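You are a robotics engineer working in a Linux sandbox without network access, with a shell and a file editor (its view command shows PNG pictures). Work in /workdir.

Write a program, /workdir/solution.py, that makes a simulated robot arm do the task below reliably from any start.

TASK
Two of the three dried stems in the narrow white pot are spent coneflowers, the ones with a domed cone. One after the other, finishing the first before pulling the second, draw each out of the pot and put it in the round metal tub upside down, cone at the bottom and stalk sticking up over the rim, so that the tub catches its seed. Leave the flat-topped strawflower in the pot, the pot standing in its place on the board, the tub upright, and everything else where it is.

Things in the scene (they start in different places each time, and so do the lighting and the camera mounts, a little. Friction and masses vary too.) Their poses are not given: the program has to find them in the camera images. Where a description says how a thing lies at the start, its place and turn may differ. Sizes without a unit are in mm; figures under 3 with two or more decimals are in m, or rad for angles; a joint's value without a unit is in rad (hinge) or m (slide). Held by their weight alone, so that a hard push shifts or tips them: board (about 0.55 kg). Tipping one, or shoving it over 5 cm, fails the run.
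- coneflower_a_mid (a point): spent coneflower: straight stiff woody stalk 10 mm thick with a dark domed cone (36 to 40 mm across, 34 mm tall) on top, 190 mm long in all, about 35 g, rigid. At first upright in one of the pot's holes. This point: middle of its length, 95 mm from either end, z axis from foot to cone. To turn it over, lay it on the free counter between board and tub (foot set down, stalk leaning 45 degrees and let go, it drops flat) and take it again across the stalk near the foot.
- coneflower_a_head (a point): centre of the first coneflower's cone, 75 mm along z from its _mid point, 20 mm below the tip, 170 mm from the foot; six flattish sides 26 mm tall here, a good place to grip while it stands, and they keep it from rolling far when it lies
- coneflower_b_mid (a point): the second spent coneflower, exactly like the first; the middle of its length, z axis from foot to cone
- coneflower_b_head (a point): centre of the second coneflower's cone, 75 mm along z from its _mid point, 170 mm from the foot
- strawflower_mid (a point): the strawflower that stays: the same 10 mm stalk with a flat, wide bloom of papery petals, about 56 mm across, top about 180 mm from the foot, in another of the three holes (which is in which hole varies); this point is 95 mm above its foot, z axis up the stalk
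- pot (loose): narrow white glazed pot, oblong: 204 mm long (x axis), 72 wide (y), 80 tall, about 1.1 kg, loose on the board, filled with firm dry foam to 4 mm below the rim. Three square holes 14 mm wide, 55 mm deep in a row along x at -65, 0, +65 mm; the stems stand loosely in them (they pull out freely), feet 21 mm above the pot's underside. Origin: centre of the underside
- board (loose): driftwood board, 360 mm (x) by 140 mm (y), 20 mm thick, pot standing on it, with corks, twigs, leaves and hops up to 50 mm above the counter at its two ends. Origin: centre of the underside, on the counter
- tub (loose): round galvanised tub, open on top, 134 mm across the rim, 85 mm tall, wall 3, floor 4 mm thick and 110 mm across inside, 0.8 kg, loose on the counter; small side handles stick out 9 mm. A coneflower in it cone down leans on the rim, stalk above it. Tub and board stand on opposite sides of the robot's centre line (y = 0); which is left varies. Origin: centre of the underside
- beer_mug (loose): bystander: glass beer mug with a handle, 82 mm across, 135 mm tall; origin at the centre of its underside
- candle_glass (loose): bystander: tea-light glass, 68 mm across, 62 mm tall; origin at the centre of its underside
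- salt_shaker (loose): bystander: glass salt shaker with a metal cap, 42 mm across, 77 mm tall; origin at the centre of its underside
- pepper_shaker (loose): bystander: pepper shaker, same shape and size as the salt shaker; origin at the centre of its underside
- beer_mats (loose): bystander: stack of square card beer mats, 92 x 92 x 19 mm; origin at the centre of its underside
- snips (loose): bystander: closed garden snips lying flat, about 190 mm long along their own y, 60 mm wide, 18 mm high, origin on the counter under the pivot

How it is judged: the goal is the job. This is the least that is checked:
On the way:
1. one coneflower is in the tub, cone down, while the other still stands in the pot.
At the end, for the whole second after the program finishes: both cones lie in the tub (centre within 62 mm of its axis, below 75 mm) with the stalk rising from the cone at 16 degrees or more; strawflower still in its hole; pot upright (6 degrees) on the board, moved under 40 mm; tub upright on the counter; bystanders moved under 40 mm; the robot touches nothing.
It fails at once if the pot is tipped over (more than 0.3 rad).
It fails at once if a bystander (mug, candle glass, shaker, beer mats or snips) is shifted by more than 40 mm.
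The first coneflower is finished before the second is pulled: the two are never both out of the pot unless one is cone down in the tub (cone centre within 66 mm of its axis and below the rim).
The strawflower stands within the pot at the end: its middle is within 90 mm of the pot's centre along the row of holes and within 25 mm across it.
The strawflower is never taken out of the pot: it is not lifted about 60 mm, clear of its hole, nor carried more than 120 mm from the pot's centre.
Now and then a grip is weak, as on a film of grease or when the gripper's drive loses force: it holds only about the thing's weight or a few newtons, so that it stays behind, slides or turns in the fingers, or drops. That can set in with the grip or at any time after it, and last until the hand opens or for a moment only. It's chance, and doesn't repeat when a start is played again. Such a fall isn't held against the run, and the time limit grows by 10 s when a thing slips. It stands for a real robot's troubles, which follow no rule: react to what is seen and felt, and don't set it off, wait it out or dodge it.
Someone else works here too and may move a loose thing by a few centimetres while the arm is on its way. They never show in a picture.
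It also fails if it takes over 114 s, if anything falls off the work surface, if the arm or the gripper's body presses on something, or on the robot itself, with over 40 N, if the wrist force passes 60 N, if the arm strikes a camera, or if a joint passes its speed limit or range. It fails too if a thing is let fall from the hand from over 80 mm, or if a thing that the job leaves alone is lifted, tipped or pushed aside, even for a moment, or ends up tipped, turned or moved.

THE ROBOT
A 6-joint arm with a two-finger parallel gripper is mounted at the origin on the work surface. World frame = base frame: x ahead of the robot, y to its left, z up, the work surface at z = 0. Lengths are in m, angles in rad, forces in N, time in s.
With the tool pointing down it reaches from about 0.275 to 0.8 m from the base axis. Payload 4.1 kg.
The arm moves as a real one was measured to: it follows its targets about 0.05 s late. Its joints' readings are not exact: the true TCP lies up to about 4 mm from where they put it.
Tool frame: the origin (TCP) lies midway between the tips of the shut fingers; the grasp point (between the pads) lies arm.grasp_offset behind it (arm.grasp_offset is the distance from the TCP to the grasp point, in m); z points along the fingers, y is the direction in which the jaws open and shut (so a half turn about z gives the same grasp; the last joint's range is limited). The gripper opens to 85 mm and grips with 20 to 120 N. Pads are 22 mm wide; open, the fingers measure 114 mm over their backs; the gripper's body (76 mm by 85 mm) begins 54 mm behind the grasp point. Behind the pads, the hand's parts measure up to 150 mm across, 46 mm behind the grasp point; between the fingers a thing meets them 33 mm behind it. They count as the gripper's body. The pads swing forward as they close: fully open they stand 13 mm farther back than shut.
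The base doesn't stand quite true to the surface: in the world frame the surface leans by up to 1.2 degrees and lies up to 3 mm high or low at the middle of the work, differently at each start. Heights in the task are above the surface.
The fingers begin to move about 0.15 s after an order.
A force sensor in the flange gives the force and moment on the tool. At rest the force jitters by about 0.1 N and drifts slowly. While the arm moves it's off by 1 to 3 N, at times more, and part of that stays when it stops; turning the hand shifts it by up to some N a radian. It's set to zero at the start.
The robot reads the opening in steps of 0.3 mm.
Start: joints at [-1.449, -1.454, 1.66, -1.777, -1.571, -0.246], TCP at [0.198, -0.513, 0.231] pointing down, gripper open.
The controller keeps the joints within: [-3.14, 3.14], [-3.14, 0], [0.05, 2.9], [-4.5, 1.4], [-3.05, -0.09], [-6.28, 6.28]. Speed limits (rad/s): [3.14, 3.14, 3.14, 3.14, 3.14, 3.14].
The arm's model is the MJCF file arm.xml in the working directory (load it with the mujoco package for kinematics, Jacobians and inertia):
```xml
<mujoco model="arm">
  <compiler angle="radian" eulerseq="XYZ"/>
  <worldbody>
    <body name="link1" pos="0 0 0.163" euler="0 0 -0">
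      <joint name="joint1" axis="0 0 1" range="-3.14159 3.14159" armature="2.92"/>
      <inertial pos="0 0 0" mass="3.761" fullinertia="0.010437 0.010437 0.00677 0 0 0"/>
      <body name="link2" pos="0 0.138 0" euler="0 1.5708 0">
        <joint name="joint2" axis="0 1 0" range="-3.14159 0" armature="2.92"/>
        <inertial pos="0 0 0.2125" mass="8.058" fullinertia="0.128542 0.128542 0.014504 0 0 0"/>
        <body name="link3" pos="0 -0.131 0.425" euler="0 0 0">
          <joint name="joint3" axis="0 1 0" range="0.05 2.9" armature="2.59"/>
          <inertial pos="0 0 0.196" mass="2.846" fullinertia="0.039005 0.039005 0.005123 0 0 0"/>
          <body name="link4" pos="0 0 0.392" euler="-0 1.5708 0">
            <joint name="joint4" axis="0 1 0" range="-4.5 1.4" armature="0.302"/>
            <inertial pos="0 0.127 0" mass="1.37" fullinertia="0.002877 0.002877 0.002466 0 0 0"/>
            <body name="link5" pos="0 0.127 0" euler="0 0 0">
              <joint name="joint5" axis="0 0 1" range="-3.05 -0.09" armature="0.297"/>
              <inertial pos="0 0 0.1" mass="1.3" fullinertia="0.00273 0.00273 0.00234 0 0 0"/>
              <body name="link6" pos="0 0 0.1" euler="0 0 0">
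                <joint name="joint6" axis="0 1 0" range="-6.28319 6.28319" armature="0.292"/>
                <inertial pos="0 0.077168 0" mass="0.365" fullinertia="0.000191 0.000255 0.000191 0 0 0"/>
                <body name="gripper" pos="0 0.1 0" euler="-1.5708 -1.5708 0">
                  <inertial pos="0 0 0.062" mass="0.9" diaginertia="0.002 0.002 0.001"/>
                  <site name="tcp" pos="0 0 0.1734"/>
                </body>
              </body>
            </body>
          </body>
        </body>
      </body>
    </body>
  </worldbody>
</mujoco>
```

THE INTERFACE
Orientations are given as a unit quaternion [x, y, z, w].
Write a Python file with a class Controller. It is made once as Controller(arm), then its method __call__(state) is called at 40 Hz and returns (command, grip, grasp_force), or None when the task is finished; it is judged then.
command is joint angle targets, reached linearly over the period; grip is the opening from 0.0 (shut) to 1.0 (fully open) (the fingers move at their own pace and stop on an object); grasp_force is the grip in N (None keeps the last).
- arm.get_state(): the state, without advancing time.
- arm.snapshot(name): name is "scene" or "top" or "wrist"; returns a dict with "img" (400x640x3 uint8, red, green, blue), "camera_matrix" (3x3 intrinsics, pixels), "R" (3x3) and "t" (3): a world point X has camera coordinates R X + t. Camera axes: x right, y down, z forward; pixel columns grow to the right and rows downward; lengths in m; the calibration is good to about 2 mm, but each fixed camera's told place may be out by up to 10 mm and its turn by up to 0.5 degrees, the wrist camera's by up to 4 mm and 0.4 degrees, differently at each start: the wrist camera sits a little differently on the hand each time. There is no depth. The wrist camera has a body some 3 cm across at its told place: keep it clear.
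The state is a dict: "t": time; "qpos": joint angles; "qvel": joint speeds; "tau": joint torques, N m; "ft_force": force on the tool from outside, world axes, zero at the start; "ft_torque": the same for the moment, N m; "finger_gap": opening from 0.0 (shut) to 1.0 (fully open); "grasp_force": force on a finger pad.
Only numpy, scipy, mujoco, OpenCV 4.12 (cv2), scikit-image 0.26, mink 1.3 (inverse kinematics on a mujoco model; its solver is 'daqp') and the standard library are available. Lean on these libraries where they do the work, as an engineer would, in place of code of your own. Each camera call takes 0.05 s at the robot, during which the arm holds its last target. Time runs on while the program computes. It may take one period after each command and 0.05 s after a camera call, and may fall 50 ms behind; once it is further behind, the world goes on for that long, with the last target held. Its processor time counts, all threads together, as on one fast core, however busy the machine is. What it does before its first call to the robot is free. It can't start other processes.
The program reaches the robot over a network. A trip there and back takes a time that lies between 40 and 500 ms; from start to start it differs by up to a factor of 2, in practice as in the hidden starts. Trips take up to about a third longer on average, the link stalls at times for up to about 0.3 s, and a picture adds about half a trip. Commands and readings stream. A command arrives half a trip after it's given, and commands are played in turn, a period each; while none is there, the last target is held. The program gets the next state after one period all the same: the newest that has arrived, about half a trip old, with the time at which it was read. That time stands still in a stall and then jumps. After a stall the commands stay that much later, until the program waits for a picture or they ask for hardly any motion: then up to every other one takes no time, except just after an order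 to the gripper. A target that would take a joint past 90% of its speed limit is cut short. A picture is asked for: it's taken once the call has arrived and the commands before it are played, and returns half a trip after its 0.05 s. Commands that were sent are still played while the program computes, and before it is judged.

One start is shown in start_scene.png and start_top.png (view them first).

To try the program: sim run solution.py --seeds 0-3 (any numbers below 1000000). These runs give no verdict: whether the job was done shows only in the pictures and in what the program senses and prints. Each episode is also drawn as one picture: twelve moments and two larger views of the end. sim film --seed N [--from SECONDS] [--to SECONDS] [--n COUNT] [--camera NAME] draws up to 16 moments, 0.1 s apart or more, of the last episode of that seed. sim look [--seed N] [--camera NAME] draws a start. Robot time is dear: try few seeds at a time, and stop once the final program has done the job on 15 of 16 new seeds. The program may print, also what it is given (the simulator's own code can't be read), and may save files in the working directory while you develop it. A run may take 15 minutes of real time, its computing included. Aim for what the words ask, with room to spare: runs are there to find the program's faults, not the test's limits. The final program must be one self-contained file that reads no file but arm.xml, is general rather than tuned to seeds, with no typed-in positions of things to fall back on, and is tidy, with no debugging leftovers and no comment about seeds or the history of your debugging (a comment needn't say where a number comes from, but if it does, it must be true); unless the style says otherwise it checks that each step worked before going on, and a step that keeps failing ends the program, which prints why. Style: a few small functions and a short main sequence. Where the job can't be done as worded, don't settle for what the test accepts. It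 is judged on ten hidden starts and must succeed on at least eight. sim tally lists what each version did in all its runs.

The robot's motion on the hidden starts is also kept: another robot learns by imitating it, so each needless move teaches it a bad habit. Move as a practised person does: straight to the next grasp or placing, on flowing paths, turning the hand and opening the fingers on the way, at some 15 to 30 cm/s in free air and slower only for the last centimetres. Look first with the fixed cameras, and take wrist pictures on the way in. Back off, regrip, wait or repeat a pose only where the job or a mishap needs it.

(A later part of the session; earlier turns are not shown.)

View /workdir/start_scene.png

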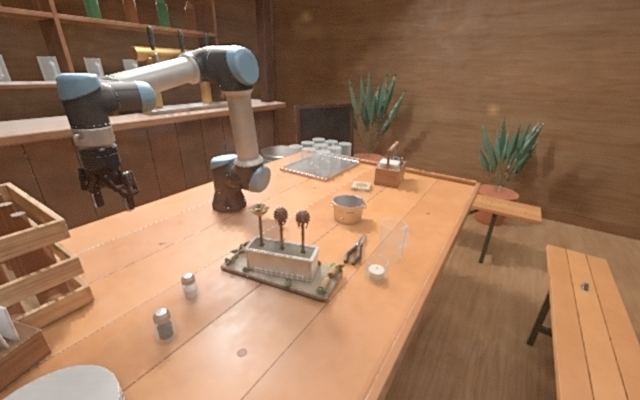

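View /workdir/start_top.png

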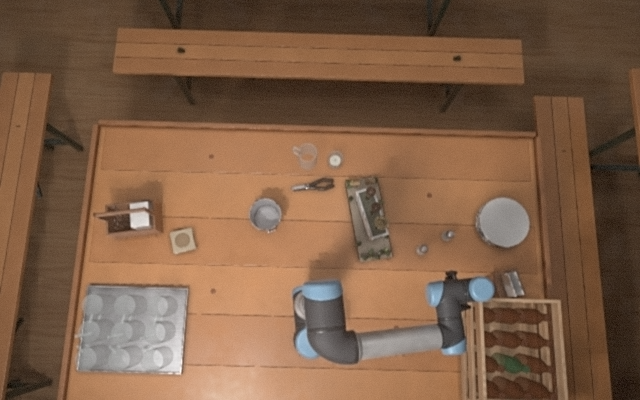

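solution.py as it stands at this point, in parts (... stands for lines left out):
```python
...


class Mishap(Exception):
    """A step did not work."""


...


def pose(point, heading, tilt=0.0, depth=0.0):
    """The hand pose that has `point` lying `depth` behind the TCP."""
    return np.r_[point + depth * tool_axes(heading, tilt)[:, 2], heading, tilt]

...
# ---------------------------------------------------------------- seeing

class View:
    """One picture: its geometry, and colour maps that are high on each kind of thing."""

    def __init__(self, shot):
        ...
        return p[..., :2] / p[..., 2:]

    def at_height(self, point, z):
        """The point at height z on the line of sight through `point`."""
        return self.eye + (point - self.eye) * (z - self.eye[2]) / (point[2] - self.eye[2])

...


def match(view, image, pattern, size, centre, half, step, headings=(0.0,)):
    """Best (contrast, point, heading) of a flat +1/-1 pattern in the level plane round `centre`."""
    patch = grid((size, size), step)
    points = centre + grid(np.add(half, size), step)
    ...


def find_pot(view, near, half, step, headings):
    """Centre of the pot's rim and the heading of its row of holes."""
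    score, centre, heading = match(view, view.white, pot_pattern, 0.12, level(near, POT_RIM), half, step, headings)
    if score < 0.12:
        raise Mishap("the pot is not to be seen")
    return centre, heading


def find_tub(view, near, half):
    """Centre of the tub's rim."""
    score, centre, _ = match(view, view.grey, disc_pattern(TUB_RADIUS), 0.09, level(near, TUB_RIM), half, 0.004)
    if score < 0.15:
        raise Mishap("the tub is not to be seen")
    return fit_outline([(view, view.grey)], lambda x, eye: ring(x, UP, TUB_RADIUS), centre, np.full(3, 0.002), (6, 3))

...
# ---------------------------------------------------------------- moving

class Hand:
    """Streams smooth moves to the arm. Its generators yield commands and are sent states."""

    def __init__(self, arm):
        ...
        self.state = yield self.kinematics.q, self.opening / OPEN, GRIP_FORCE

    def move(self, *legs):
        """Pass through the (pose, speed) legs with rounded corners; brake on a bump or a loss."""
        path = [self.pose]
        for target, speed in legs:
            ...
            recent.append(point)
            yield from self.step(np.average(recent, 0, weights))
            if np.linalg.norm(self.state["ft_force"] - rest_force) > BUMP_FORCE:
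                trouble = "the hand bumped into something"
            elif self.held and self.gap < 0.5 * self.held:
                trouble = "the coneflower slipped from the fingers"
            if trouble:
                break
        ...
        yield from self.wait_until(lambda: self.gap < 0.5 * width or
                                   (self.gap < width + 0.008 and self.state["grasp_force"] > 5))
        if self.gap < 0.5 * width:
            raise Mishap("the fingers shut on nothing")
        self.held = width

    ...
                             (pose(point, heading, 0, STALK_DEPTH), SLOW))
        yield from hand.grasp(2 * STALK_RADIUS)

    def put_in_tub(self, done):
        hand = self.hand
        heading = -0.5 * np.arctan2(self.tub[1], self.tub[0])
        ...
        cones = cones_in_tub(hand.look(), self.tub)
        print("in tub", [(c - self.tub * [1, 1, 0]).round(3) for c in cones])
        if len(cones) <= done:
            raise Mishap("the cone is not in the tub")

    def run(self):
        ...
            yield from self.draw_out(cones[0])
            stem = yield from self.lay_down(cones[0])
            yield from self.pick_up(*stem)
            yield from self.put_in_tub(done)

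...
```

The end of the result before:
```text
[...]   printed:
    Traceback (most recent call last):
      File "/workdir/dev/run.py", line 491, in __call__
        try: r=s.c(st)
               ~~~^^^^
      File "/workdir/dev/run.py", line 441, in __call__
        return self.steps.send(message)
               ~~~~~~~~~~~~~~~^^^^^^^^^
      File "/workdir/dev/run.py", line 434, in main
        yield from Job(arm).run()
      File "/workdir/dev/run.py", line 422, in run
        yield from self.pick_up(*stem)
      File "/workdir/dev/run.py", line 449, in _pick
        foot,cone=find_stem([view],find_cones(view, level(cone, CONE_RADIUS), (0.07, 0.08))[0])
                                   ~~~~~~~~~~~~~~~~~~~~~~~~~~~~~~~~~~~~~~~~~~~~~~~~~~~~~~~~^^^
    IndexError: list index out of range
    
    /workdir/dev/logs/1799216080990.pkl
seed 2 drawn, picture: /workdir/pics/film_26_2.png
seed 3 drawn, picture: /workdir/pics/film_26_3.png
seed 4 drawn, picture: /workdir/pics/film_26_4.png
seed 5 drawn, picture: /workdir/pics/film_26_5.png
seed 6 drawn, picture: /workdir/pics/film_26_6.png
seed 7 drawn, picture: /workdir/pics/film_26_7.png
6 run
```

```bash
cd /workdir/dev; cat > lib.py <<'E'
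import sys; sys.path.insert(0,'/workdir')
from solution import *
import solution as S, glob,pickle,time
np.set_printoptions(precision=4,suppress=True,linewidth=200)
def shots(by,dirs=('old','logs')):
    for d in dirs:
        for f in sorted(glob.glob('/workdir/dev/%s/*.pkl'%d)):
            for s in pickle.load(open(f,'rb'))['shots']:
                if any(b in by for b in s['by']) and 'pose' in s:
                    v=View(s); v.eye+=tool_axes(*s['pose'][3:])@s['shift']; s['file']=f; yield s,v
def tile(ims,n,name='m.png'):
    while len(ims)%n: ims.append(0*ims[0])
    cv2.imwrite('/workdir/dev/'+name,np.vstack([np.hstack(ims[i:i+n]) for i in range(0,len(ims),n)]))
def g3(a): return np.dstack([np.clip(a*255,0,255).astype('u1')]*3)
E
cat > t3.py <<'E'
from lib import *
of=S.fit_outline; last=[None]
def f(sights,outline,*a,**k):
    x=of(sights,outline,*a,**k); last[0]=outline(x,sights[0][0].eye)[0]; return x
S.fit_outline=f
ims=[]
for s,v in shots(('pick_up','_pick')):
    c=find_cones(v,level(s['pose'][:3]+[.1,0,0],.019),(.07,.08))
    im=s['img'][...,::-1].copy(); ft=np.dstack([0*v.cone,v.stalk,v.cone]); ft=(ft*255).astype('u1'); cx=310
    im=cv2.resize(im,None,fx=2,fy=2,interpolation=cv2.INTER_CUBIC); ft=cv2.resize(ft,None,fx=2,fy=2)
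    if c:
        st=find_stem([v],c[0]); print(c[0],st,s.get('touch'))
        P=v.pixel(last[0]); cx=int(P[:,0].mean())
        for p in P:
            for i in (im,ft): cv2.circle(i,tuple(int(round(a*2+.5)) for a in p),1,(255,255,0),-1)
    ims.append(np.hstack([im[:720,2*cx-95:2*cx+95],ft[:720,2*cx-95:2*cx+95]]))
    if not c: cv2.imwrite('m2.png',s['img'][...,::-1])
tile(ims,5)
E
python t3.py
```

View /workdir/dev/m.png

```text
[ 0.5262  0.05   -0.011 ] (array([ 0.3444, -0.    ,  0.0048]), array([0.5077, 0.0449, 0.0188])) None
[ 0.5147 -0.0101 -0.003 ] (array([0.3297, 0.0024, 0.0066]), array([ 0.4989, -0.0068,  0.0206])) None
[ 0.4993 -0.068   0.0057] (array([ 0.3336, -0.004 ,  0.005 ]), array([ 0.4919, -0.0642,  0.0189])) None
[ 0.504  -0.1098 -0.0071] (array([ 0.3292, -0.0468,  0.0014]), array([ 0.4885, -0.1044,  0.0154])) -0.00388762019702793
[ 0.503   0.1122 -0.0078] (array([0.3246, 0.0552, 0.0051]), array([0.4863, 0.1058, 0.0191])) 0.0009025729200778931
[ 0.511   0.0448 -0.0048] (array([ 0.3397, -0.0233,  0.0049]), array([0.4968, 0.04  , 0.0189])) -0.0003912534040327875
[ 0.5176  0.0188 -0.0156] (array([0.3322, 0.0843, 0.0088]), array([0.4924, 0.029 , 0.0228])) 0.005147875434152266
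```

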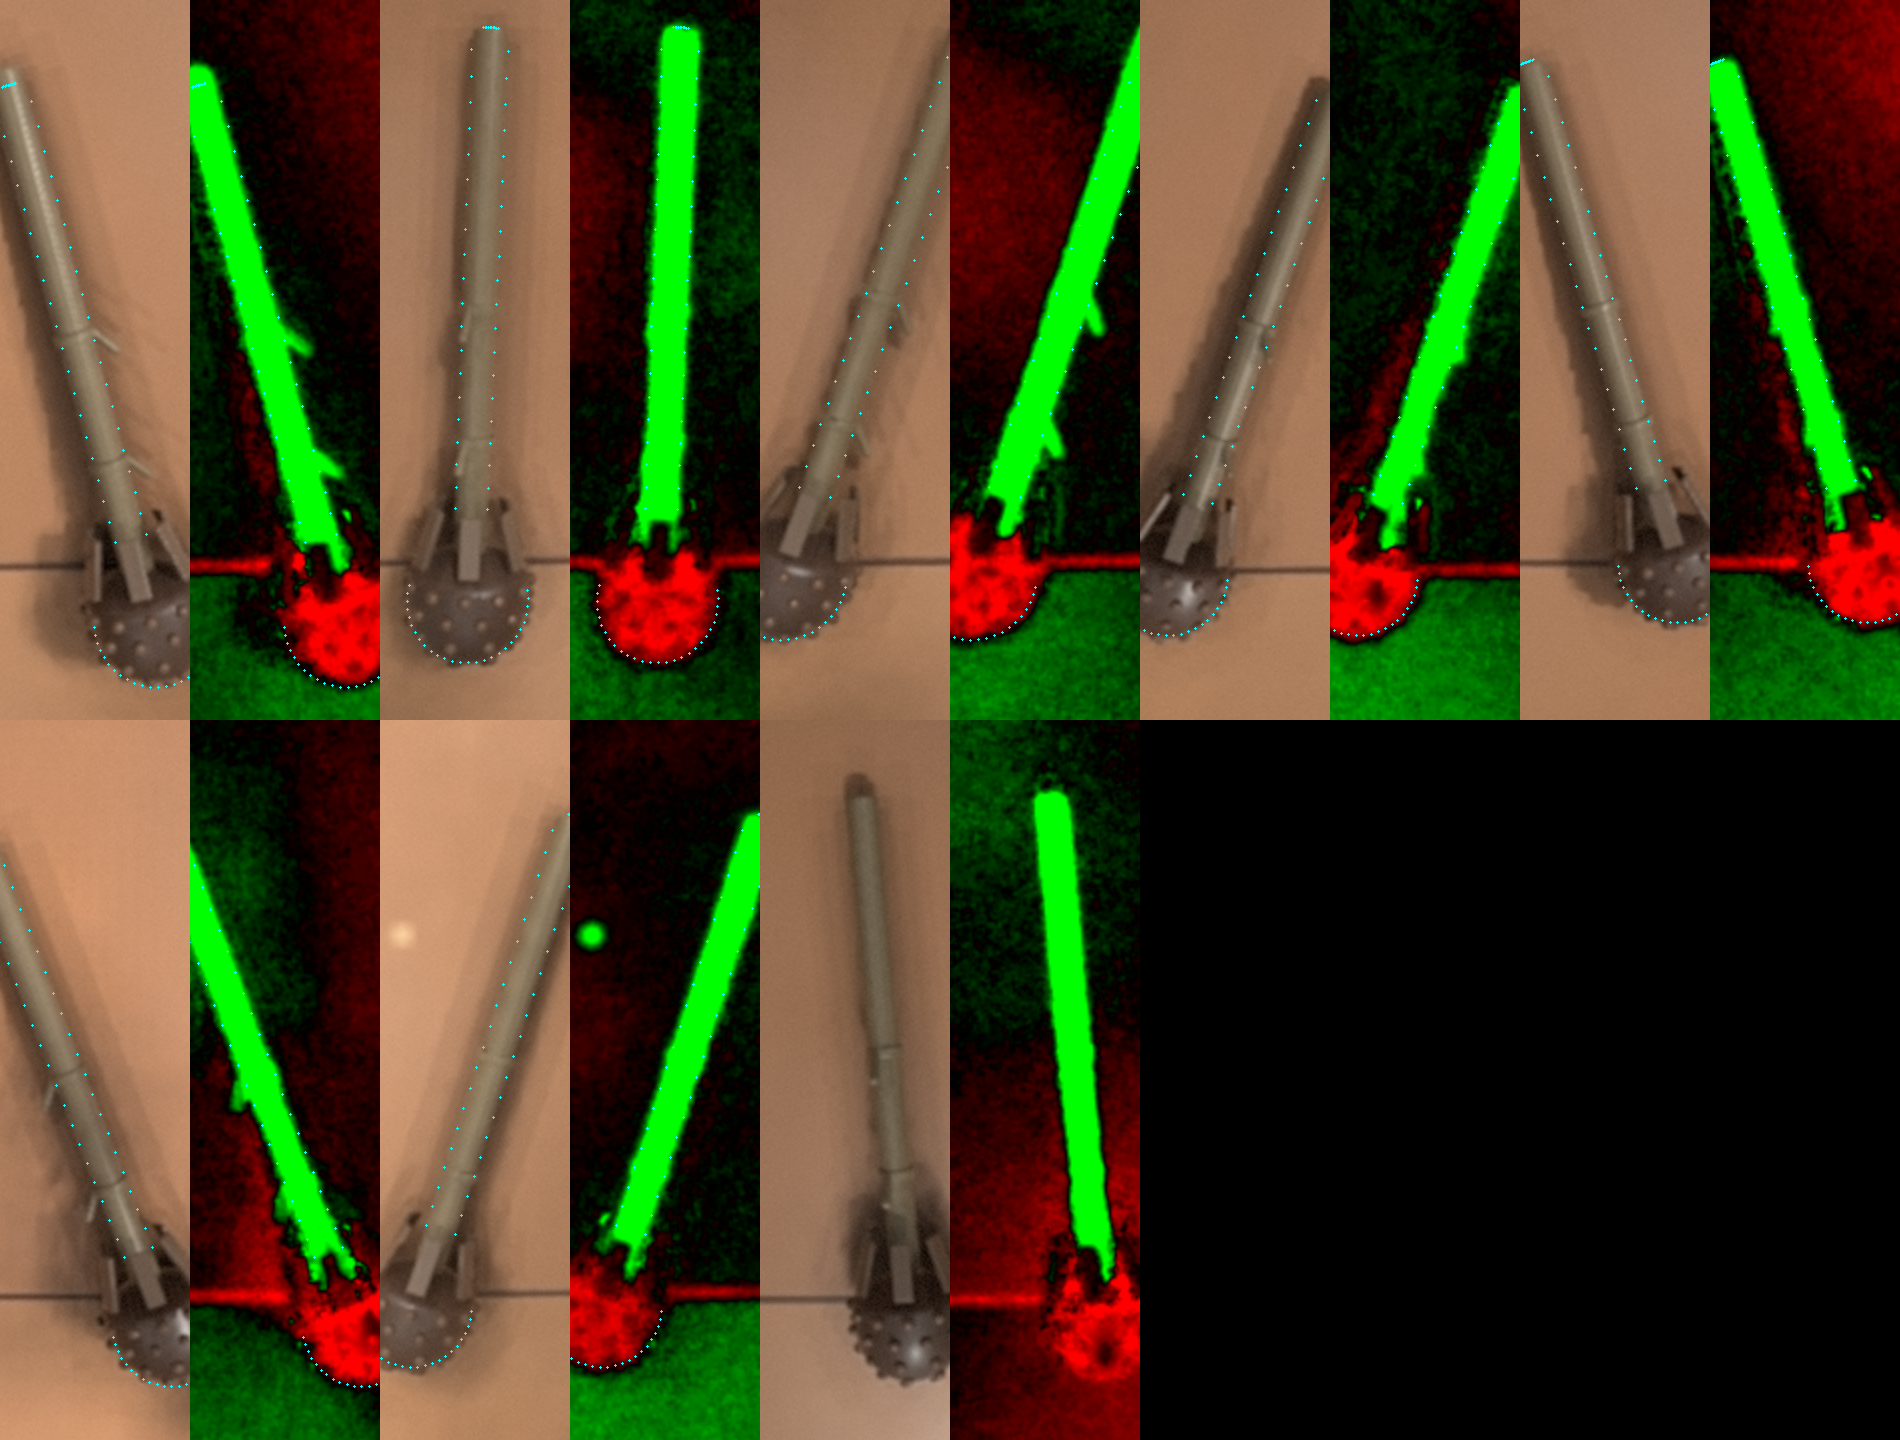

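```bash
cd /workdir; cat > solution.py <<'E'
"""Put the pot's two coneflowers upside down in the tub, one after the other.

Each is drawn out by its cone, laid on the counter between board and tub, taken
again near its foot and lowered cone first into the tub.

A hand pose is [x, y, z, heading, tilt] of the TCP. The jaws open across the
heading and the wrist camera trails it. Tilt 0 points straight down; a positive
tilt swings the fingers back, against the heading.
"""
from collections import deque

import cv2
import mink
import mujoco
import numpy as np
from scipy.optimize import least_squares
from scipy.spatial.transform import Rotation

cv2.setNumThreads(1)

PERIOD = 0.025
UP = np.array([0.0, 0.0, 1.0])
WORK_CENTRE, WORK_HALF = np.array([0.54, 0.0, 0.0]), (0.24, 0.46)  # the area that is searched

POT_RIM, HOLES, HEAD_HEIGHT = 0.100, (-0.065, 0.0, 0.065), 0.211
TUB_RIM, TUB_RADIUS = 0.085, 0.067
STEM, CONE_RADIUS, STALK_RADIUS = 0.170, 0.019, 0.005  # STEM: from foot to centre of cone
FLAT = (CONE_RADIUS - STALK_RADIUS) / STEM  # slope of a stem that lies on the counter

OPEN, OPEN_CONE, OPEN_STALK = 0.085, 0.062, 0.032
GRIP_FORCE, BUMP_FORCE = 40.0, 20.0
FAST, MEDIUM, SLOW = 0.28, 0.17, 0.08
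TURN_RATE, TILT_RATE = 1.5, 1.0
CONE_DEPTH, STALK_DEPTH = 0.016, 0.006  # how far behind the TCP each is gripped
STALK_GRIP = 0.062  # where the stalk is gripped, from its foot
LAY_REACH = 0.355  # the foot is set down this far ahead of the base
LEAN = np.radians(55)  # of the stalk from upright, when it is let go on the counter
DIP = np.radians(48)  # of the stalk from level, when it is let go in the tub
TRIES = 5  # for each coneflower


class Mishap(Exception):
    """A step did not work."""


def along(heading, slope=0.0):
    return np.stack(np.broadcast_arrays(np.cos(heading) * np.cos(slope), np.sin(heading) * np.cos(slope),
                                        np.sin(slope)), -1)


def across(heading):
    return along(heading + np.pi / 2)


def unit(v):
    return v / np.linalg.norm(v, axis=-1, keepdims=True)


def level(point, z):
    return np.r_[point[:2], z]


def apart(a, b):
    """Distance seen from above."""
    return np.linalg.norm(a[..., :2] - b[..., :2], axis=-1)


def tool_axes(heading, tilt):
    return Rotation.from_euler("ZY", [heading, np.pi + tilt]).as_matrix()


def pose(point, heading, tilt=0.0, depth=0.0):
    """The hand pose that has `point` lying `depth` behind the TCP."""
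    return np.r_[point + depth * tool_axes(heading, tilt)[:, 2], heading, tilt]


def raised(hand_pose, height):
    return hand_pose + np.r_[height * UP, 0, 0]


# ---------------------------------------------------------------- seeing

class View:
    """One picture: its geometry, and colour maps that are high on each kind of thing."""

    def __init__(self, shot):
        self.projection = shot["camera_matrix"] @ shot["R"]
        self.focal, self.eye = shot["camera_matrix"][0, 0], -shot["R"].T @ shot["t"]
        r, g, b = cv2.split(np.log(cv2.GaussianBlur(np.float32(shot["img"]), (0, 0), 0.8) + 6))
        rg, gb = r - g, g - b
        counter = (rg[::8, ::8] > 0.15) & (gb[::8, ::8] > 0.12)
        self.white, self.dark, self.grey = b, np.median(r[::8, ::8][counter]) - r, b - r
        self.olive = gb * np.median(rg[::8, ::8][counter] / gb[::8, ::8][counter]) - rg
        self.maroon = 0.1 * self.dark - self.olive
        self.cone = np.clip(np.minimum(self.maroon / 0.10, gb / 0.12), 0, 1)
        self.stalk = np.clip(np.minimum(self.olive / 0.10, rg / 0.08), 0, 1)

    def pixel(self, points):
        p = (points - self.eye) @ self.projection.T
        return p[..., :2] / p[..., 2:]

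    def at_height(self, point, z):
        """The point at height z on the line of sight through `point`."""
        return self.eye + (point - self.eye) * (z - self.eye[2]) / (point[2] - self.eye[2])


def sample(image, pixels):
    return cv2.remap(image, np.float32(pixels), None, cv2.INTER_LINEAR, borderMode=cv2.BORDER_REPLICATE)


def grid(half, step):
    x, y = np.meshgrid(*(step * np.arange(-int(h / step), int(h / step) + 1) for h in half), indexing="ij")
    return np.dstack([x, y, 0 * x])


def match(view, image, pattern, size, centre, half, step, headings=(0.0,)):
    """Best (contrast, point, heading) of a flat +1/-1 pattern in the level plane round `centre`."""
    patch, points = grid((size, size), step), centre + grid(np.add(half, size), step)
    plan, middle = sample(image, view.pixel(points)), len(patch) // 2
    results = []
    for heading in headings:
        t = pattern(patch @ along(heading), patch @ across(heading))
        t = np.float32((t > 0) / (t > 0).sum() - (t < 0) / (t < 0).sum())
        _, score, _, (j, i) = cv2.minMaxLoc(cv2.matchTemplate(plan, t, cv2.TM_CCORR))
        results.append((score, points[i + middle, j + middle], heading))
    return max(results, key=lambda result: result[0])


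def outside_pot(u, v):
    return np.maximum(abs(u) - 0.102, abs(v) - 0.036)


def pot_pattern(u, v):
    out = outside_pot(u, v)
    return 1.0 * (abs(out + 0.004) < 0.004) - (abs(out + 0.016) < 0.004) - (abs(out - 0.008) < 0.004)


def disc_pattern(radius):
    return lambda u, v: 1.0 * (np.hypot(u, v) < radius) - (abs(np.hypot(u, v) - radius - 0.014) < 0.008)


def ring(centre, axis, radius):
    """Points and outward normals of a circle."""
    u = unit(np.cross(axis, [1.0, 0.1, 0.0]))
    angles = np.linspace(0, 2 * np.pi, 48, endpoint=False)[:, None]
    normals = np.cos(angles) * u + np.sin(angles) * np.cross(unit(axis), u)
    return centre + radius * normals, normals


def fit_outlines(parts, guess, spread, reaches):
    """Fit x so that each (view, image, outline) has outline(x, eye) where its image falls off.

    An outline is points and outward normals; edges are sought `reaches` pixels along these.
    """
    x = guess = np.array(guess, float)
    for reach in reaches:
        steps, edges = np.arange(-reach - 1, reach + 1.1, 0.25), []
        for view, image, outline in parts:
            points, normals = outline(x, view.eye)
            p = view.pixel(points)
            n = unit(view.pixel(points + 0.001 * normals) - p)
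            profile = sample(image, p[:, None] + n[:, None] * steps[:, None])
            fall = profile[:, :-8] - profile[:, 8:]
            seen = (fall.max(1) > 0.4 * np.median(fall.max(1))) & np.all((p > 0) & (p < image.shape[::-1]), 1)
            edges.append((view, outline, p + n * steps[4 + fall.argmax(1), None], n * seen[:, None]))

        def misfit(x):
            errors = [((view.pixel(outline(x, view.eye)[0]) - p) * n).sum(1) for view, outline, p, n in edges]
            return np.concatenate(errors + [(x - guess) / spread])

        x = least_squares(misfit, x, loss="soft_l1", f_scale=0.7, x_scale=spread, ftol=1e-3, max_nfev=15).x
    return x


def camera_shift(view, tcp, axes):
    """The wrist camera's true place less its told one, in the tool frame, from the open pads' edges."""
    edges = [([0.0095, 0.0448, -0.0145], [0.0095, 0.0473, -0.0145], [1, 0, 0]),
             ([0.006, 0.0428, -0.013], [-0.006, 0.0428, -0.013], [0, -1, 0]),
             ([-0.011, 0.0428, -0.020], [-0.011, 0.0428, -0.032], [0, -1, 0])]
    points = np.vstack([np.linspace(a, b, 8) * [1, s, 1] for a, b, _ in edges for s in (1, -1)])
    normals = np.vstack([np.tile(n, (8, 1)) * [1, s, 1] for _, _, n in edges for s in (1, -1)])
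    pads = (view, np.log(1e-3 + np.exp(view.dark)), lambda x, eye: (tcp + (points - x) @ axes.T, normals @ axes.T))
    return fit_outlines([pads], np.zeros(3), np.full(3, 0.004), (18, 8, 3))


def find_pot(view, near, half, step, headings):
    """Centre of the pot's rim and the heading of its row of holes."""
    score, centre, heading = match(view, view.white, pot_pattern, 0.12, level(near, POT_RIM), half, step, headings)
    if score < 0.12:
        raise Mishap("the pot is not to be seen")
    return centre, heading


def find_tub(view, near, half):
    """Centre of the tub's rim."""
    score, centre, _ = match(view, view.grey, disc_pattern(TUB_RADIUS), 0.09, level(near, TUB_RIM), half, 0.004)
    if score < 0.15:
        raise Mishap("the tub is not to be seen")
    rim = (view, view.grey, lambda x, eye: ring(x, UP, TUB_RADIUS))
    return fit_outlines([rim], centre, np.array([0.004, 0.004, 0.002]), (6, 3))


def find_cones(view, centre, half, most=4):
    """Where cones are seen in the level plane round `centre`, the clearest first."""
    image, cones = view.cone.copy(), []
    while len(cones) < most:
        score, point, _ = match(view, image, disc_pattern(CONE_RADIUS), 0.042, centre, half, max(half) / 60)
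        if score < 0.3:
            break
        cones.append(point)
        cv2.fillConvexPoly(image, np.int32(view.pixel(ring(point, UP, CONE_RADIUS + 0.003)[0])), 0)
    return cones


def cones_in_pot(view, pot, row):
    """Centres of the cones that stand over the pot's holes, in the order of the row."""
    heads = [level(pot + hole * along(row), HEAD_HEIGHT) for hole in HOLES]
    found = [match(view, view.cone, disc_pattern(CONE_RADIUS), 0.042, head, (0.016, 0.016), 0.001) for head in heads]
    return [point for score, point, _ in found if score > 0.4]


def cones_in_tub(view, tub):
    """Places, from the tub's axis, of the cones on its floor."""
    return [c - tub for c in find_cones(view, level(tub, 0.027), (0.06, 0.06), 3) if apart(c, tub) < 0.047]


def stalk_direction(views, cone, slopes):
    """(contrast, heading, slope) of the clearest stalk that leads up to `cone`."""
    headings, slopes = (a.ravel() for a in np.meshgrid(np.radians(np.arange(-135, 225, 1.5)), slopes))
    axes = cone - np.linspace(0.04, STEM, 20)[:, None] * along(headings, slopes)[:, None]
    flank, scores = 0.012 * across(headings)[:, None], 0
    for view in views:
        middle, left, right = (sample(view.stalk, view.pixel(axes + side * flank)) for side in (0, 1, -1))
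        scores += (middle - np.maximum(left, right)).mean(1) / len(views)
    return scores.max(), headings[scores.argmax()], slopes[scores.argmax()]


def stalk_outline(x, eye):
    """Both sides of the stalk and its end, for x = [foot, heading, slope, stalk radius, cone radius]."""
    foot, direction = x[:3], along(x[3], x[4])
    side = unit(np.cross(direction, eye - foot))
    axis = foot + np.linspace(0.01, 0.13, 20)[:, None] * direction
    end = foot + np.linspace(-0.002, 0.002, 16)[:, None] * side
    normals = np.repeat([side, -side, -direction], [20, 20, 16], axis=0)
    return np.vstack([axis + x[5] * side, axis - x[5] * side, end]), normals


def dome_outline(x, eye):
    """The cone's rounded end, for the same x."""
    direction = along(x[3], x[4])
    centre = x[:3] + (STEM + CONE_RADIUS - x[6]) * direction
    side = unit(np.cross(direction, eye - centre))
    angles = np.linspace(-1.6, 1.6, 32)[:, None]
    normals = np.cos(angles) * unit(np.cross(eye - centre, side)) + np.sin(angles) * side
    return centre + x[6] * normals, normals


def find_stem(views, cone):
    """(foot, heading, slope) of the stem with this cone; its length gives its distance.

    With a single view it is taken to lie flat.
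    """
    flat = len(views) == 1
    score, heading, slope = stalk_direction(views, cone, [FLAT] if flat else np.arange(-0.7, 0.9, 0.1))
    if score < 0.25:
        raise Mishap("no stalk is to be seen at the cone")
    parts = [part for v in views for part in ((v, v.olive, stalk_outline), (v, v.maroon, dome_outline))]
    x = fit_outlines(parts, np.r_[cone - STEM * along(heading, slope), heading, slope, STALK_RADIUS, CONE_RADIUS],
                     np.array([0.02, 0.02, 0.02, 0.2, 0.001 if flat else 0.2, 0.001, 0.002]), (9, 14, 5, 3))
    if x[2] < -0.008 or (flat and x[2] > 0.02):
        raise Mishap("the stem's outline does not fit")
    return x[:3], x[3], x[4]


def held_foot(view, grip):
    """The foot of the stalk that is gripped at `grip`; the stalk's width gives its distance."""
    column, row = np.int32(view.pixel(grip))
    strip = view.olive[:row - 30, column - 45:column + 35]
    labels = cv2.connectedComponents(np.uint8(strip > 0.5 * np.median(strip[-8:, 40:50])))[1]
    widths = (labels == labels[-4, 45]).sum(1)
    if labels[-4, 45] == 0 or np.median(view.stalk[row - 38:row - 30, column - 5:column + 5]) < 0.4:
        raise Mishap("the stalk is not to be seen in the fingers")
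    top = np.argmax(widths > 0.8 * np.median(widths[-12:]))
    depth = view.focal * 2 * STALK_RADIUS / np.mean(widths[top + 4:top + 24])
    return view.eye + depth * np.linalg.solve(view.projection, [column, top, 1.0])


# ---------------------------------------------------------------- moving

class Hand:
    """Streams smooth moves to the arm. Its generators yield commands and are sent states."""

    def __init__(self, arm):
        self.kinematics = mink.Configuration(mujoco.MjModel.from_xml_path("arm.xml"))
        self.task = mink.FrameTask("tcp", "site", position_cost=1.0, orientation_cost=0.3)
        self.arm, self.state = arm, arm.get_state()
        self.kinematics.update(self.state["qpos"])
        tcp = self.kinematics.get_transform_frame_to_world("tcp", "site")
        x_axis = tcp.rotation().as_matrix()[:, 0]
        self.pose = pose(tcp.translation(), np.arctan2(-x_axis[1], -x_axis[0]))
        self.opening, self.held, self.shift = OPEN, None, np.zeros(3)
        self.shift = camera_shift(self.look(), self.pose[:3], self.axes)

    @property
    def axes(self):
        return tool_axes(*self.pose[3:])

    @property
    def gap(self):
        return self.state["finger_gap"] * OPEN

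    @property
    def push(self):
        return np.linalg.norm(self.state["ft_force"] - self.free_force)

    def look(self):
        """Take a wrist picture. The hand is in free air then, so the force is zeroed too."""
        view = View(self.arm.snapshot("wrist"))
        view.eye += self.axes @ self.shift
        self.state = self.arm.get_state()
        self.free_force = self.state["ft_force"]
        return view

    def step(self, target):
        self.pose = target
        self.task.set_target(mink.SE3.from_rotation_and_translation(mink.SO3.from_matrix(self.axes), target[:3]))
        for _ in range(2):
            self.kinematics.integrate_inplace(mink.solve_ik(self.kinematics, [self.task], 1.0, "daqp", 1e-6), 1.0)
        self.state = yield self.kinematics.q, self.opening / OPEN, GRIP_FORCE

    def move(self, *legs):
        """Pass through the (pose, speed) legs with rounded corners; brake on a bump or a loss."""
        path = [self.pose]
        for target, speed in legs:
            change = abs(target - path[-1])
            duration = max(np.linalg.norm(change[:3]) / speed, change[3] / TURN_RATE, change[4] / TILT_RATE)
            path.extend(np.linspace(path[-1], target, max(round(duration / PERIOD), 1) + 1)[1:])
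        weights = np.hanning(18)[1:-1]
        recent = deque([self.pose] * len(weights), len(weights))
        push_limit, trouble = self.push + BUMP_FORCE, None
        for point in path[1:]:
            recent.append(point)
            yield from self.step(np.average(recent, 0, weights))
            if self.push > push_limit:
                trouble = "the hand bumped into something"
            elif self.held and self.gap < 0.5 * self.held:
                trouble = "the coneflower slipped from the fingers"
            if trouble:
                break
        for _ in weights[1:]:
            recent.append(recent[-1])
            yield from self.step(np.average(recent, 0, weights))
        if trouble:
            raise Mishap(trouble)

    def wait_until(self, done, failure):
        for _ in range(int(2.5 / PERIOD)):
            if done():
                return
            yield from self.step(self.pose)
        raise Mishap(failure)

    def grasp(self, width):
        self.opening = 0.0
        yield from self.wait_until(lambda: self.gap < 0.5 * width or self.state["grasp_force"] > 10,
                                   "the grip did not take hold")
        if self.gap < 0.5 * width:
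            raise Mishap("the fingers shut on nothing")
        self.held = width

    def release(self, opening):
        free = min(self.gap + 0.010, opening - 0.003)
        self.opening, self.held = opening, None
        yield from self.wait_until(lambda: self.gap > free, "the fingers did not open")


# ---------------------------------------------------------------- the job

class Job:
    def __init__(self, arm):
        self.hand = Hand(arm)
        top = View(arm.snapshot("top"))
        self.pot, self.row = find_pot(top, WORK_CENTRE, WORK_HALF, 0.004, np.radians(np.arange(-90, 90, 4)))
        self.tub = find_tub(top, WORK_CENTRE, WORK_HALF)
        self.binned = []

    @property
    def lay_site(self):
        return np.array([LAY_REACH, (self.pot[1] + self.tub[1]) / 2, STALK_RADIUS])

    @property
    def tub_heading(self):
        """Turned a little towards the centre line, which spares the arm's reach."""
        return -0.5 * np.arctan2(self.tub[1], self.tub[0])

    @property
    def free_side(self):
        """From the tub's axis to the half of it that the next cone goes in."""
        side = 0.022 * across(self.tub_heading)
        return -side if self.binned and self.binned[0] @ side > 0 else side

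    @property
    def above_tub(self):
        return pose(level(self.tub + self.free_side - 0.025 * along(self.tub_heading), 0.225), self.tub_heading)

    def grip_cone(self):
        """Look into the pot and grip a coneflower by its cone; return the cone's centre."""
        hand, above = self.hand, pose(level(self.pot, 0.295), self.row)
        hand.opening = OPEN
        rise = hand.pose + 0.35 * (above - hand.pose)
        rise[2] = max(rise[2], 0.285)
        yield from hand.move((rise, FAST), (above, FAST))
        view = hand.look()
        self.pot, self.row = find_pot(view, self.pot, (0.06, 0.06), 0.002, self.row + np.radians(np.arange(-16, 17, 2)))
        cones = cones_in_pot(view, self.pot, self.row)
        if len(cones) + len(self.binned) != 2:
            raise Mishap(f"{len(cones)} cones are seen in the pot and {len(self.binned)} in the tub")
        final = pose(cones[0], self.row, 0, CONE_DEPTH)
        hand.opening = OPEN_CONE
        yield from hand.move((raised(final, 0.07), FAST), (raised(final, 0.02), MEDIUM), (final, SLOW))
        yield from hand.grasp(2 * CONE_RADIUS)
        return cones[0]

    def lay_down(self, cone):
        """Draw the stem out, set its foot on the counter, lean it over and let go; return (cone, heading).

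        The cone ends on an arc about the foot, which also suits a stem that hangs loosely in the fingers.
        """
        hand, foot = self.hand, self.lay_site
        out = cone + 0.095 * UP
        aside = 0.06 * across(self.row) * np.sign((foot - cone) @ across(self.row))
        arc = [(pose(foot + STEM * along(0, np.pi / 2 - lean), 0, tilt, CONE_DEPTH), MEDIUM)
               for lean, tilt in zip(np.linspace(0.4, LEAN, 4), np.linspace(0.65, LEAN, 4))]
        yield from hand.move((raised(hand.pose, 0.03), MEDIUM), (pose(out, self.row, 0, CONE_DEPTH), FAST),
                             (pose(out + aside, self.row, 0.1, CONE_DEPTH), FAST),
                             (pose(foot + 0.185 * along(0, 1.4), 0, 0.55, CONE_DEPTH), FAST), *arc)
        yield from hand.release(OPEN)
        return foot + (STEM - 0.01) * along(0, FLAT), 0.0

    def room(self, hand_pose):
        """How far the half-open hand and its camera stay from the pot, its stems and the tub."""
        corners = [(x * a, y * b, z) for a in (1, -1) for b in (1, 0, -1) for x, y, z in (
            (0.011, 0.031, 0.0), (0.018, 0.045, -0.035), (0.020, 0.070, -0.062), (0.038, 0.045, -0.075))]
        points = hand_pose[:3] + np.array(corners + [(0.09, 0.01, -0.125)]) @ tool_axes(*hand_pose[3:]).T
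        u, v, z = (points - self.pot) @ along(self.row), (points - self.pot) @ across(self.row), points[:, 2]
        return min(np.maximum(outside_pot(u, v), z - POT_RIM).min(),
                   np.maximum(outside_pot(u, v) + 0.008, z - HEAD_HEIGHT - 0.02).min(),
                   np.maximum(apart(points, self.tub) - TUB_RADIUS, z - TUB_RIM).min())

    def grip_stalk(self, cone, heading, earlier=None):
        """Look at the loose stem and grip it across the stalk. `earlier` is the view it was found in."""
        hand = self.hand
        above = pose(level(cone - 0.095 * along(heading), 0.15), heading)
        yield from hand.move((above if self.room(above) > 0.04 else raised(above, 0.12), FAST))
        view = hand.look()
        cones = [c for c in find_cones(view, cone, (0.09, 0.09)) if self.is_loose(view, c)]
        if not cones:
            raise Mishap("the coneflower is not where it should lie")
        seen = min(cones, key=lambda c: apart(c, cone))
        if earlier is None:
            foot, heading, slope = find_stem([view], seen)
        else:
            z = min(np.arange(0.01, 0.16, 0.002), key=lambda z: apart(view.at_height(seen, z), earlier.at_height(cone, z)))
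            foot, heading, slope = find_stem([view, earlier], view.at_height(seen, z))
        grips = [pose(foot + at * along(heading, slope), heading, FLAT - slope, STALK_DEPTH)
                 for at in STALK_GRIP + np.array([0, -0.015, 0.015, -0.03, 0.03])]
        final = next((g for g in grips if self.room(g) > 0.004 and 0.25 < np.hypot(*g[:2]) < 0.78), None)
        if final is None:
            raise Mishap("there is no room to grip the stalk")
        hand.opening = OPEN_STALK
        yield from hand.move((raised(final, max(0.06, hand.pose[2] - final[2] - 0.08)), FAST),
                             (raised(final, 0.015), MEDIUM), (final, SLOW))
        yield from hand.grasp(2 * STALK_RADIUS)

    def put_in_tub(self):
        """Carry the stem over the tub, see how it sits in the fingers, and set it in cone down."""
        hand, above, heading = self.hand, self.above_tub, self.tub_heading
        if abs(above[3] - hand.pose[3]) > 1.0 or self.room(hand.pose) < 0.04:
            lift = raised(hand.pose, 0.27 - hand.pose[2])
        else:
            lift = raised(hand.pose, 0.06)
        rise = lift + 0.35 * (above - lift)
        rise[2] = max(lift[2], 0.19)
        yield from hand.move((raised(hand.pose, 0.02), MEDIUM), (lift, FAST), (rise, FAST), (above, FAST))
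        view = hand.look()
        self.tub = find_tub(view, self.tub, (0.06, 0.06))
        grip = hand.pose[:3] + STALK_DEPTH * UP
        butt = held_foot(view, grip) - grip
        length, droop = STEM - np.linalg.norm(butt), np.arctan2(butt[2], apart(butt, 0 * butt))
        print("held", length, droop)
        cone = self.tub + self.free_side + 0.016 * along(heading) - 0.053 * UP
        point = cone - length * along(heading, -DIP)
        final = pose(level(point, max(point[2], self.tub[2] + 0.022)), heading, DIP - droop, STALK_DEPTH)
        yield from hand.move((raised(final, 0.07) - [0, 0, 0, 0, 0.1], FAST), (raised(final, 0.02), MEDIUM), (final, SLOW))
        yield from hand.release(OPEN_STALK)
        before = len(self.binned)
        yield from self.count_binned((pose(final[:3], heading, final[4], -0.035), MEDIUM))
        if len(self.binned) <= before:
            raise Mishap("the cone is not in the tub")

    def count_binned(self, *legs):
        yield from self.hand.move(*legs, (self.above_tub, FAST))
        view = self.hand.look()
        self.tub = find_tub(view, self.tub, (0.06, 0.06))
        self.binned = cones_in_tub(view, self.tub)
        print("binned", self.binned)

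    def is_loose(self, view, cone):
        """Whether the cone seen here neither stands in the pot nor lies in the tub."""
        return (apart(view.at_height(cone, 0.027), self.tub) > 0.047 and
                all(apart(view.at_height(cone, HEAD_HEIGHT), self.pot + hole * along(self.row)) > 0.022 for hole in HOLES))

    def search(self, height):
        """After a mishap, look down from `height`; return (cone, heading, view) of a loose stem, or None."""
        hand = self.hand
        if hand.push > 0.5 * BUMP_FORCE:
            hand.held = None
            yield from hand.move((raised(hand.pose, 0.01), SLOW))
        yield from hand.release(max(hand.opening, OPEN_STALK if hand.gap < 0.02 else OPEN_CONE))
        near = min(self.pot, self.tub, key=lambda place: apart(place, hand.pose))
        above = pose(level((near + self.lay_site) / 2, height), 0.0)
        yield from hand.move((raised(hand.pose, max(0.25 - hand.pose[2], 0)), FAST), (above, FAST))
        hand.opening = OPEN
        view = hand.look()
        for cone in find_cones(view, level(above[:3] + 0.07 * along(0), CONE_RADIUS), (0.5 * height + 0.06, height)):
            score, heading, _ = stalk_direction([view], cone, [FLAT])
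            if score > 0.25 and self.is_loose(view, cone):
                return cone, heading, view
        if near is self.tub:
            yield from self.count_binned()
        return None

    def bin_next(self):
        """Get one more coneflower into the tub, going on from wherever a mishap leaves it."""
        before = len(self.binned)
        for attempt in range(TRIES):
            try:
                loose = (yield from self.search(0.26 + 0.04 * attempt)) if attempt else None
                if len(self.binned) > before:
                    return
                if loose is None:
                    cone = yield from self.grip_cone()
                    loose = yield from self.lay_down(cone)
                yield from self.grip_stalk(*loose)
                yield from self.put_in_tub()
                return
            except Mishap as why:
                print(f"At {self.hand.state['t']:.1f} s: {why}")
        raise Mishap(f"a coneflower is not in the tub after {TRIES} tries")


def main(arm):
    try:
        job = Job(arm)
        while len(job.binned) < 2:
            yield from job.bin_next()
        print("Both coneflowers are seen cone down in the tub")
    except Mishap as why:
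        print("Stopped:", why)


class Controller:
    def __init__(self, arm):
        self.steps, self.started = main(arm), False

    def __call__(self, state):
        message, self.started = state if self.started else None, True
        try:
            return self.steps.send(message)
        except StopIteration:
            return None
E
sed -i 's/pads = (view, np.log(1e-3 + np.exp(view.dark)), /pads = (view, view.dark, /' solution.py
cd dev; cat > t3.py <<'E'
from lib import *
of=S.fit_outlines; last=[None]
def f(parts,*a,**k):
    x=of(parts,*a,**k); last[:]=[np.vstack([p[2](x,p[0].eye)[0] for p in parts]),x]; return x
S.fit_outlines=f
om=S.match
def m(*a,**k):
    r=om(*a,**k); print(' %.2f'%r[0],end=''); return r
S.match=m
ims=[]
for s,v in shots(('pick_up','_pick','grip_stalk')):
    t=time.time()
    c=find_cones(v,level(s['pose'][:3]+[.1,0,0],.019),(.09,.09))
    im=cv2.resize(s['img'][...,::-1],None,fx=2,fy=2,interpolation=cv2.INTER_CUBIC)
    st=find_stem([v],c[0]); print(' st %.2f'%stalk_direction([v],c[0],[FLAT])[0],last[1],'err',s.get('touch') and round((st[0][2]-.005-s['touch'])*1e3,1),round(time.time()-t,2))
    P=v.pixel(last[0]); cx=int(P[:,0].mean())
    for p in P: cv2.circle(im,tuple(int(round(a*2+.5)) for a in p),1,(255,255,0),-1)
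    ims.append(im[:720,2*cx-160:2*cx+160])
tile(ims[-12:],6)
for s,v in shots(('put_in_tub',),('old',)):
    tub=find_tub(v,s['pose'][:3]+[.035,0,0],(.06,.06)); print(tub,cones_in_tub(v,tub))
    g=s['pose'][:3]+[0,0,.0065]
    try: print(held_foot(v,g)-g)
    except Mishap as e: print(e)
E
python t3.py
```

View /workdir/dev/m.png

```text
 0.69 0.27 st 0.91 [ 0.34   -0.0018  0.0092  0.2711  0.0824  0.0046  0.0184] err None 0.1
 0.82 0.51 0.32 0.18 st 0.95 [ 0.3302  0.0022  0.0063 -0.0535  0.0824  0.0049  0.0188] err None 0.07
 0.82 0.52 0.31 0.20 st 0.96 [ 0.3306 -0.0051  0.0068 -0.3479  0.0824  0.005   0.02  ] err None 0.07
 0.71 0.43 0.24 st 0.89 [ 0.3299 -0.0462  0.0019 -0.3524  0.0824  0.0047  0.02  ] err 0.8 0.06
 0.66 0.65 0.48 0.41
Traceback (most recent call last):
  File "/workdir/dev/t3.py", line 15, in <module>
    st=find_stem([v],c[0]); print(' st %.2f'%stalk_direction([v],c[0],[FLAT])[0],last[1],'err',s.get('touch') and round((st[0][2]-.005-s['touch'])*1e3,1),round(time.time()-t,2))
  File "/workdir/solution.py", line 266, in find_stem
    raise Mishap("no stalk is to be seen at the cone")
solution.Mishap: no stalk is to be seen at the cone
```

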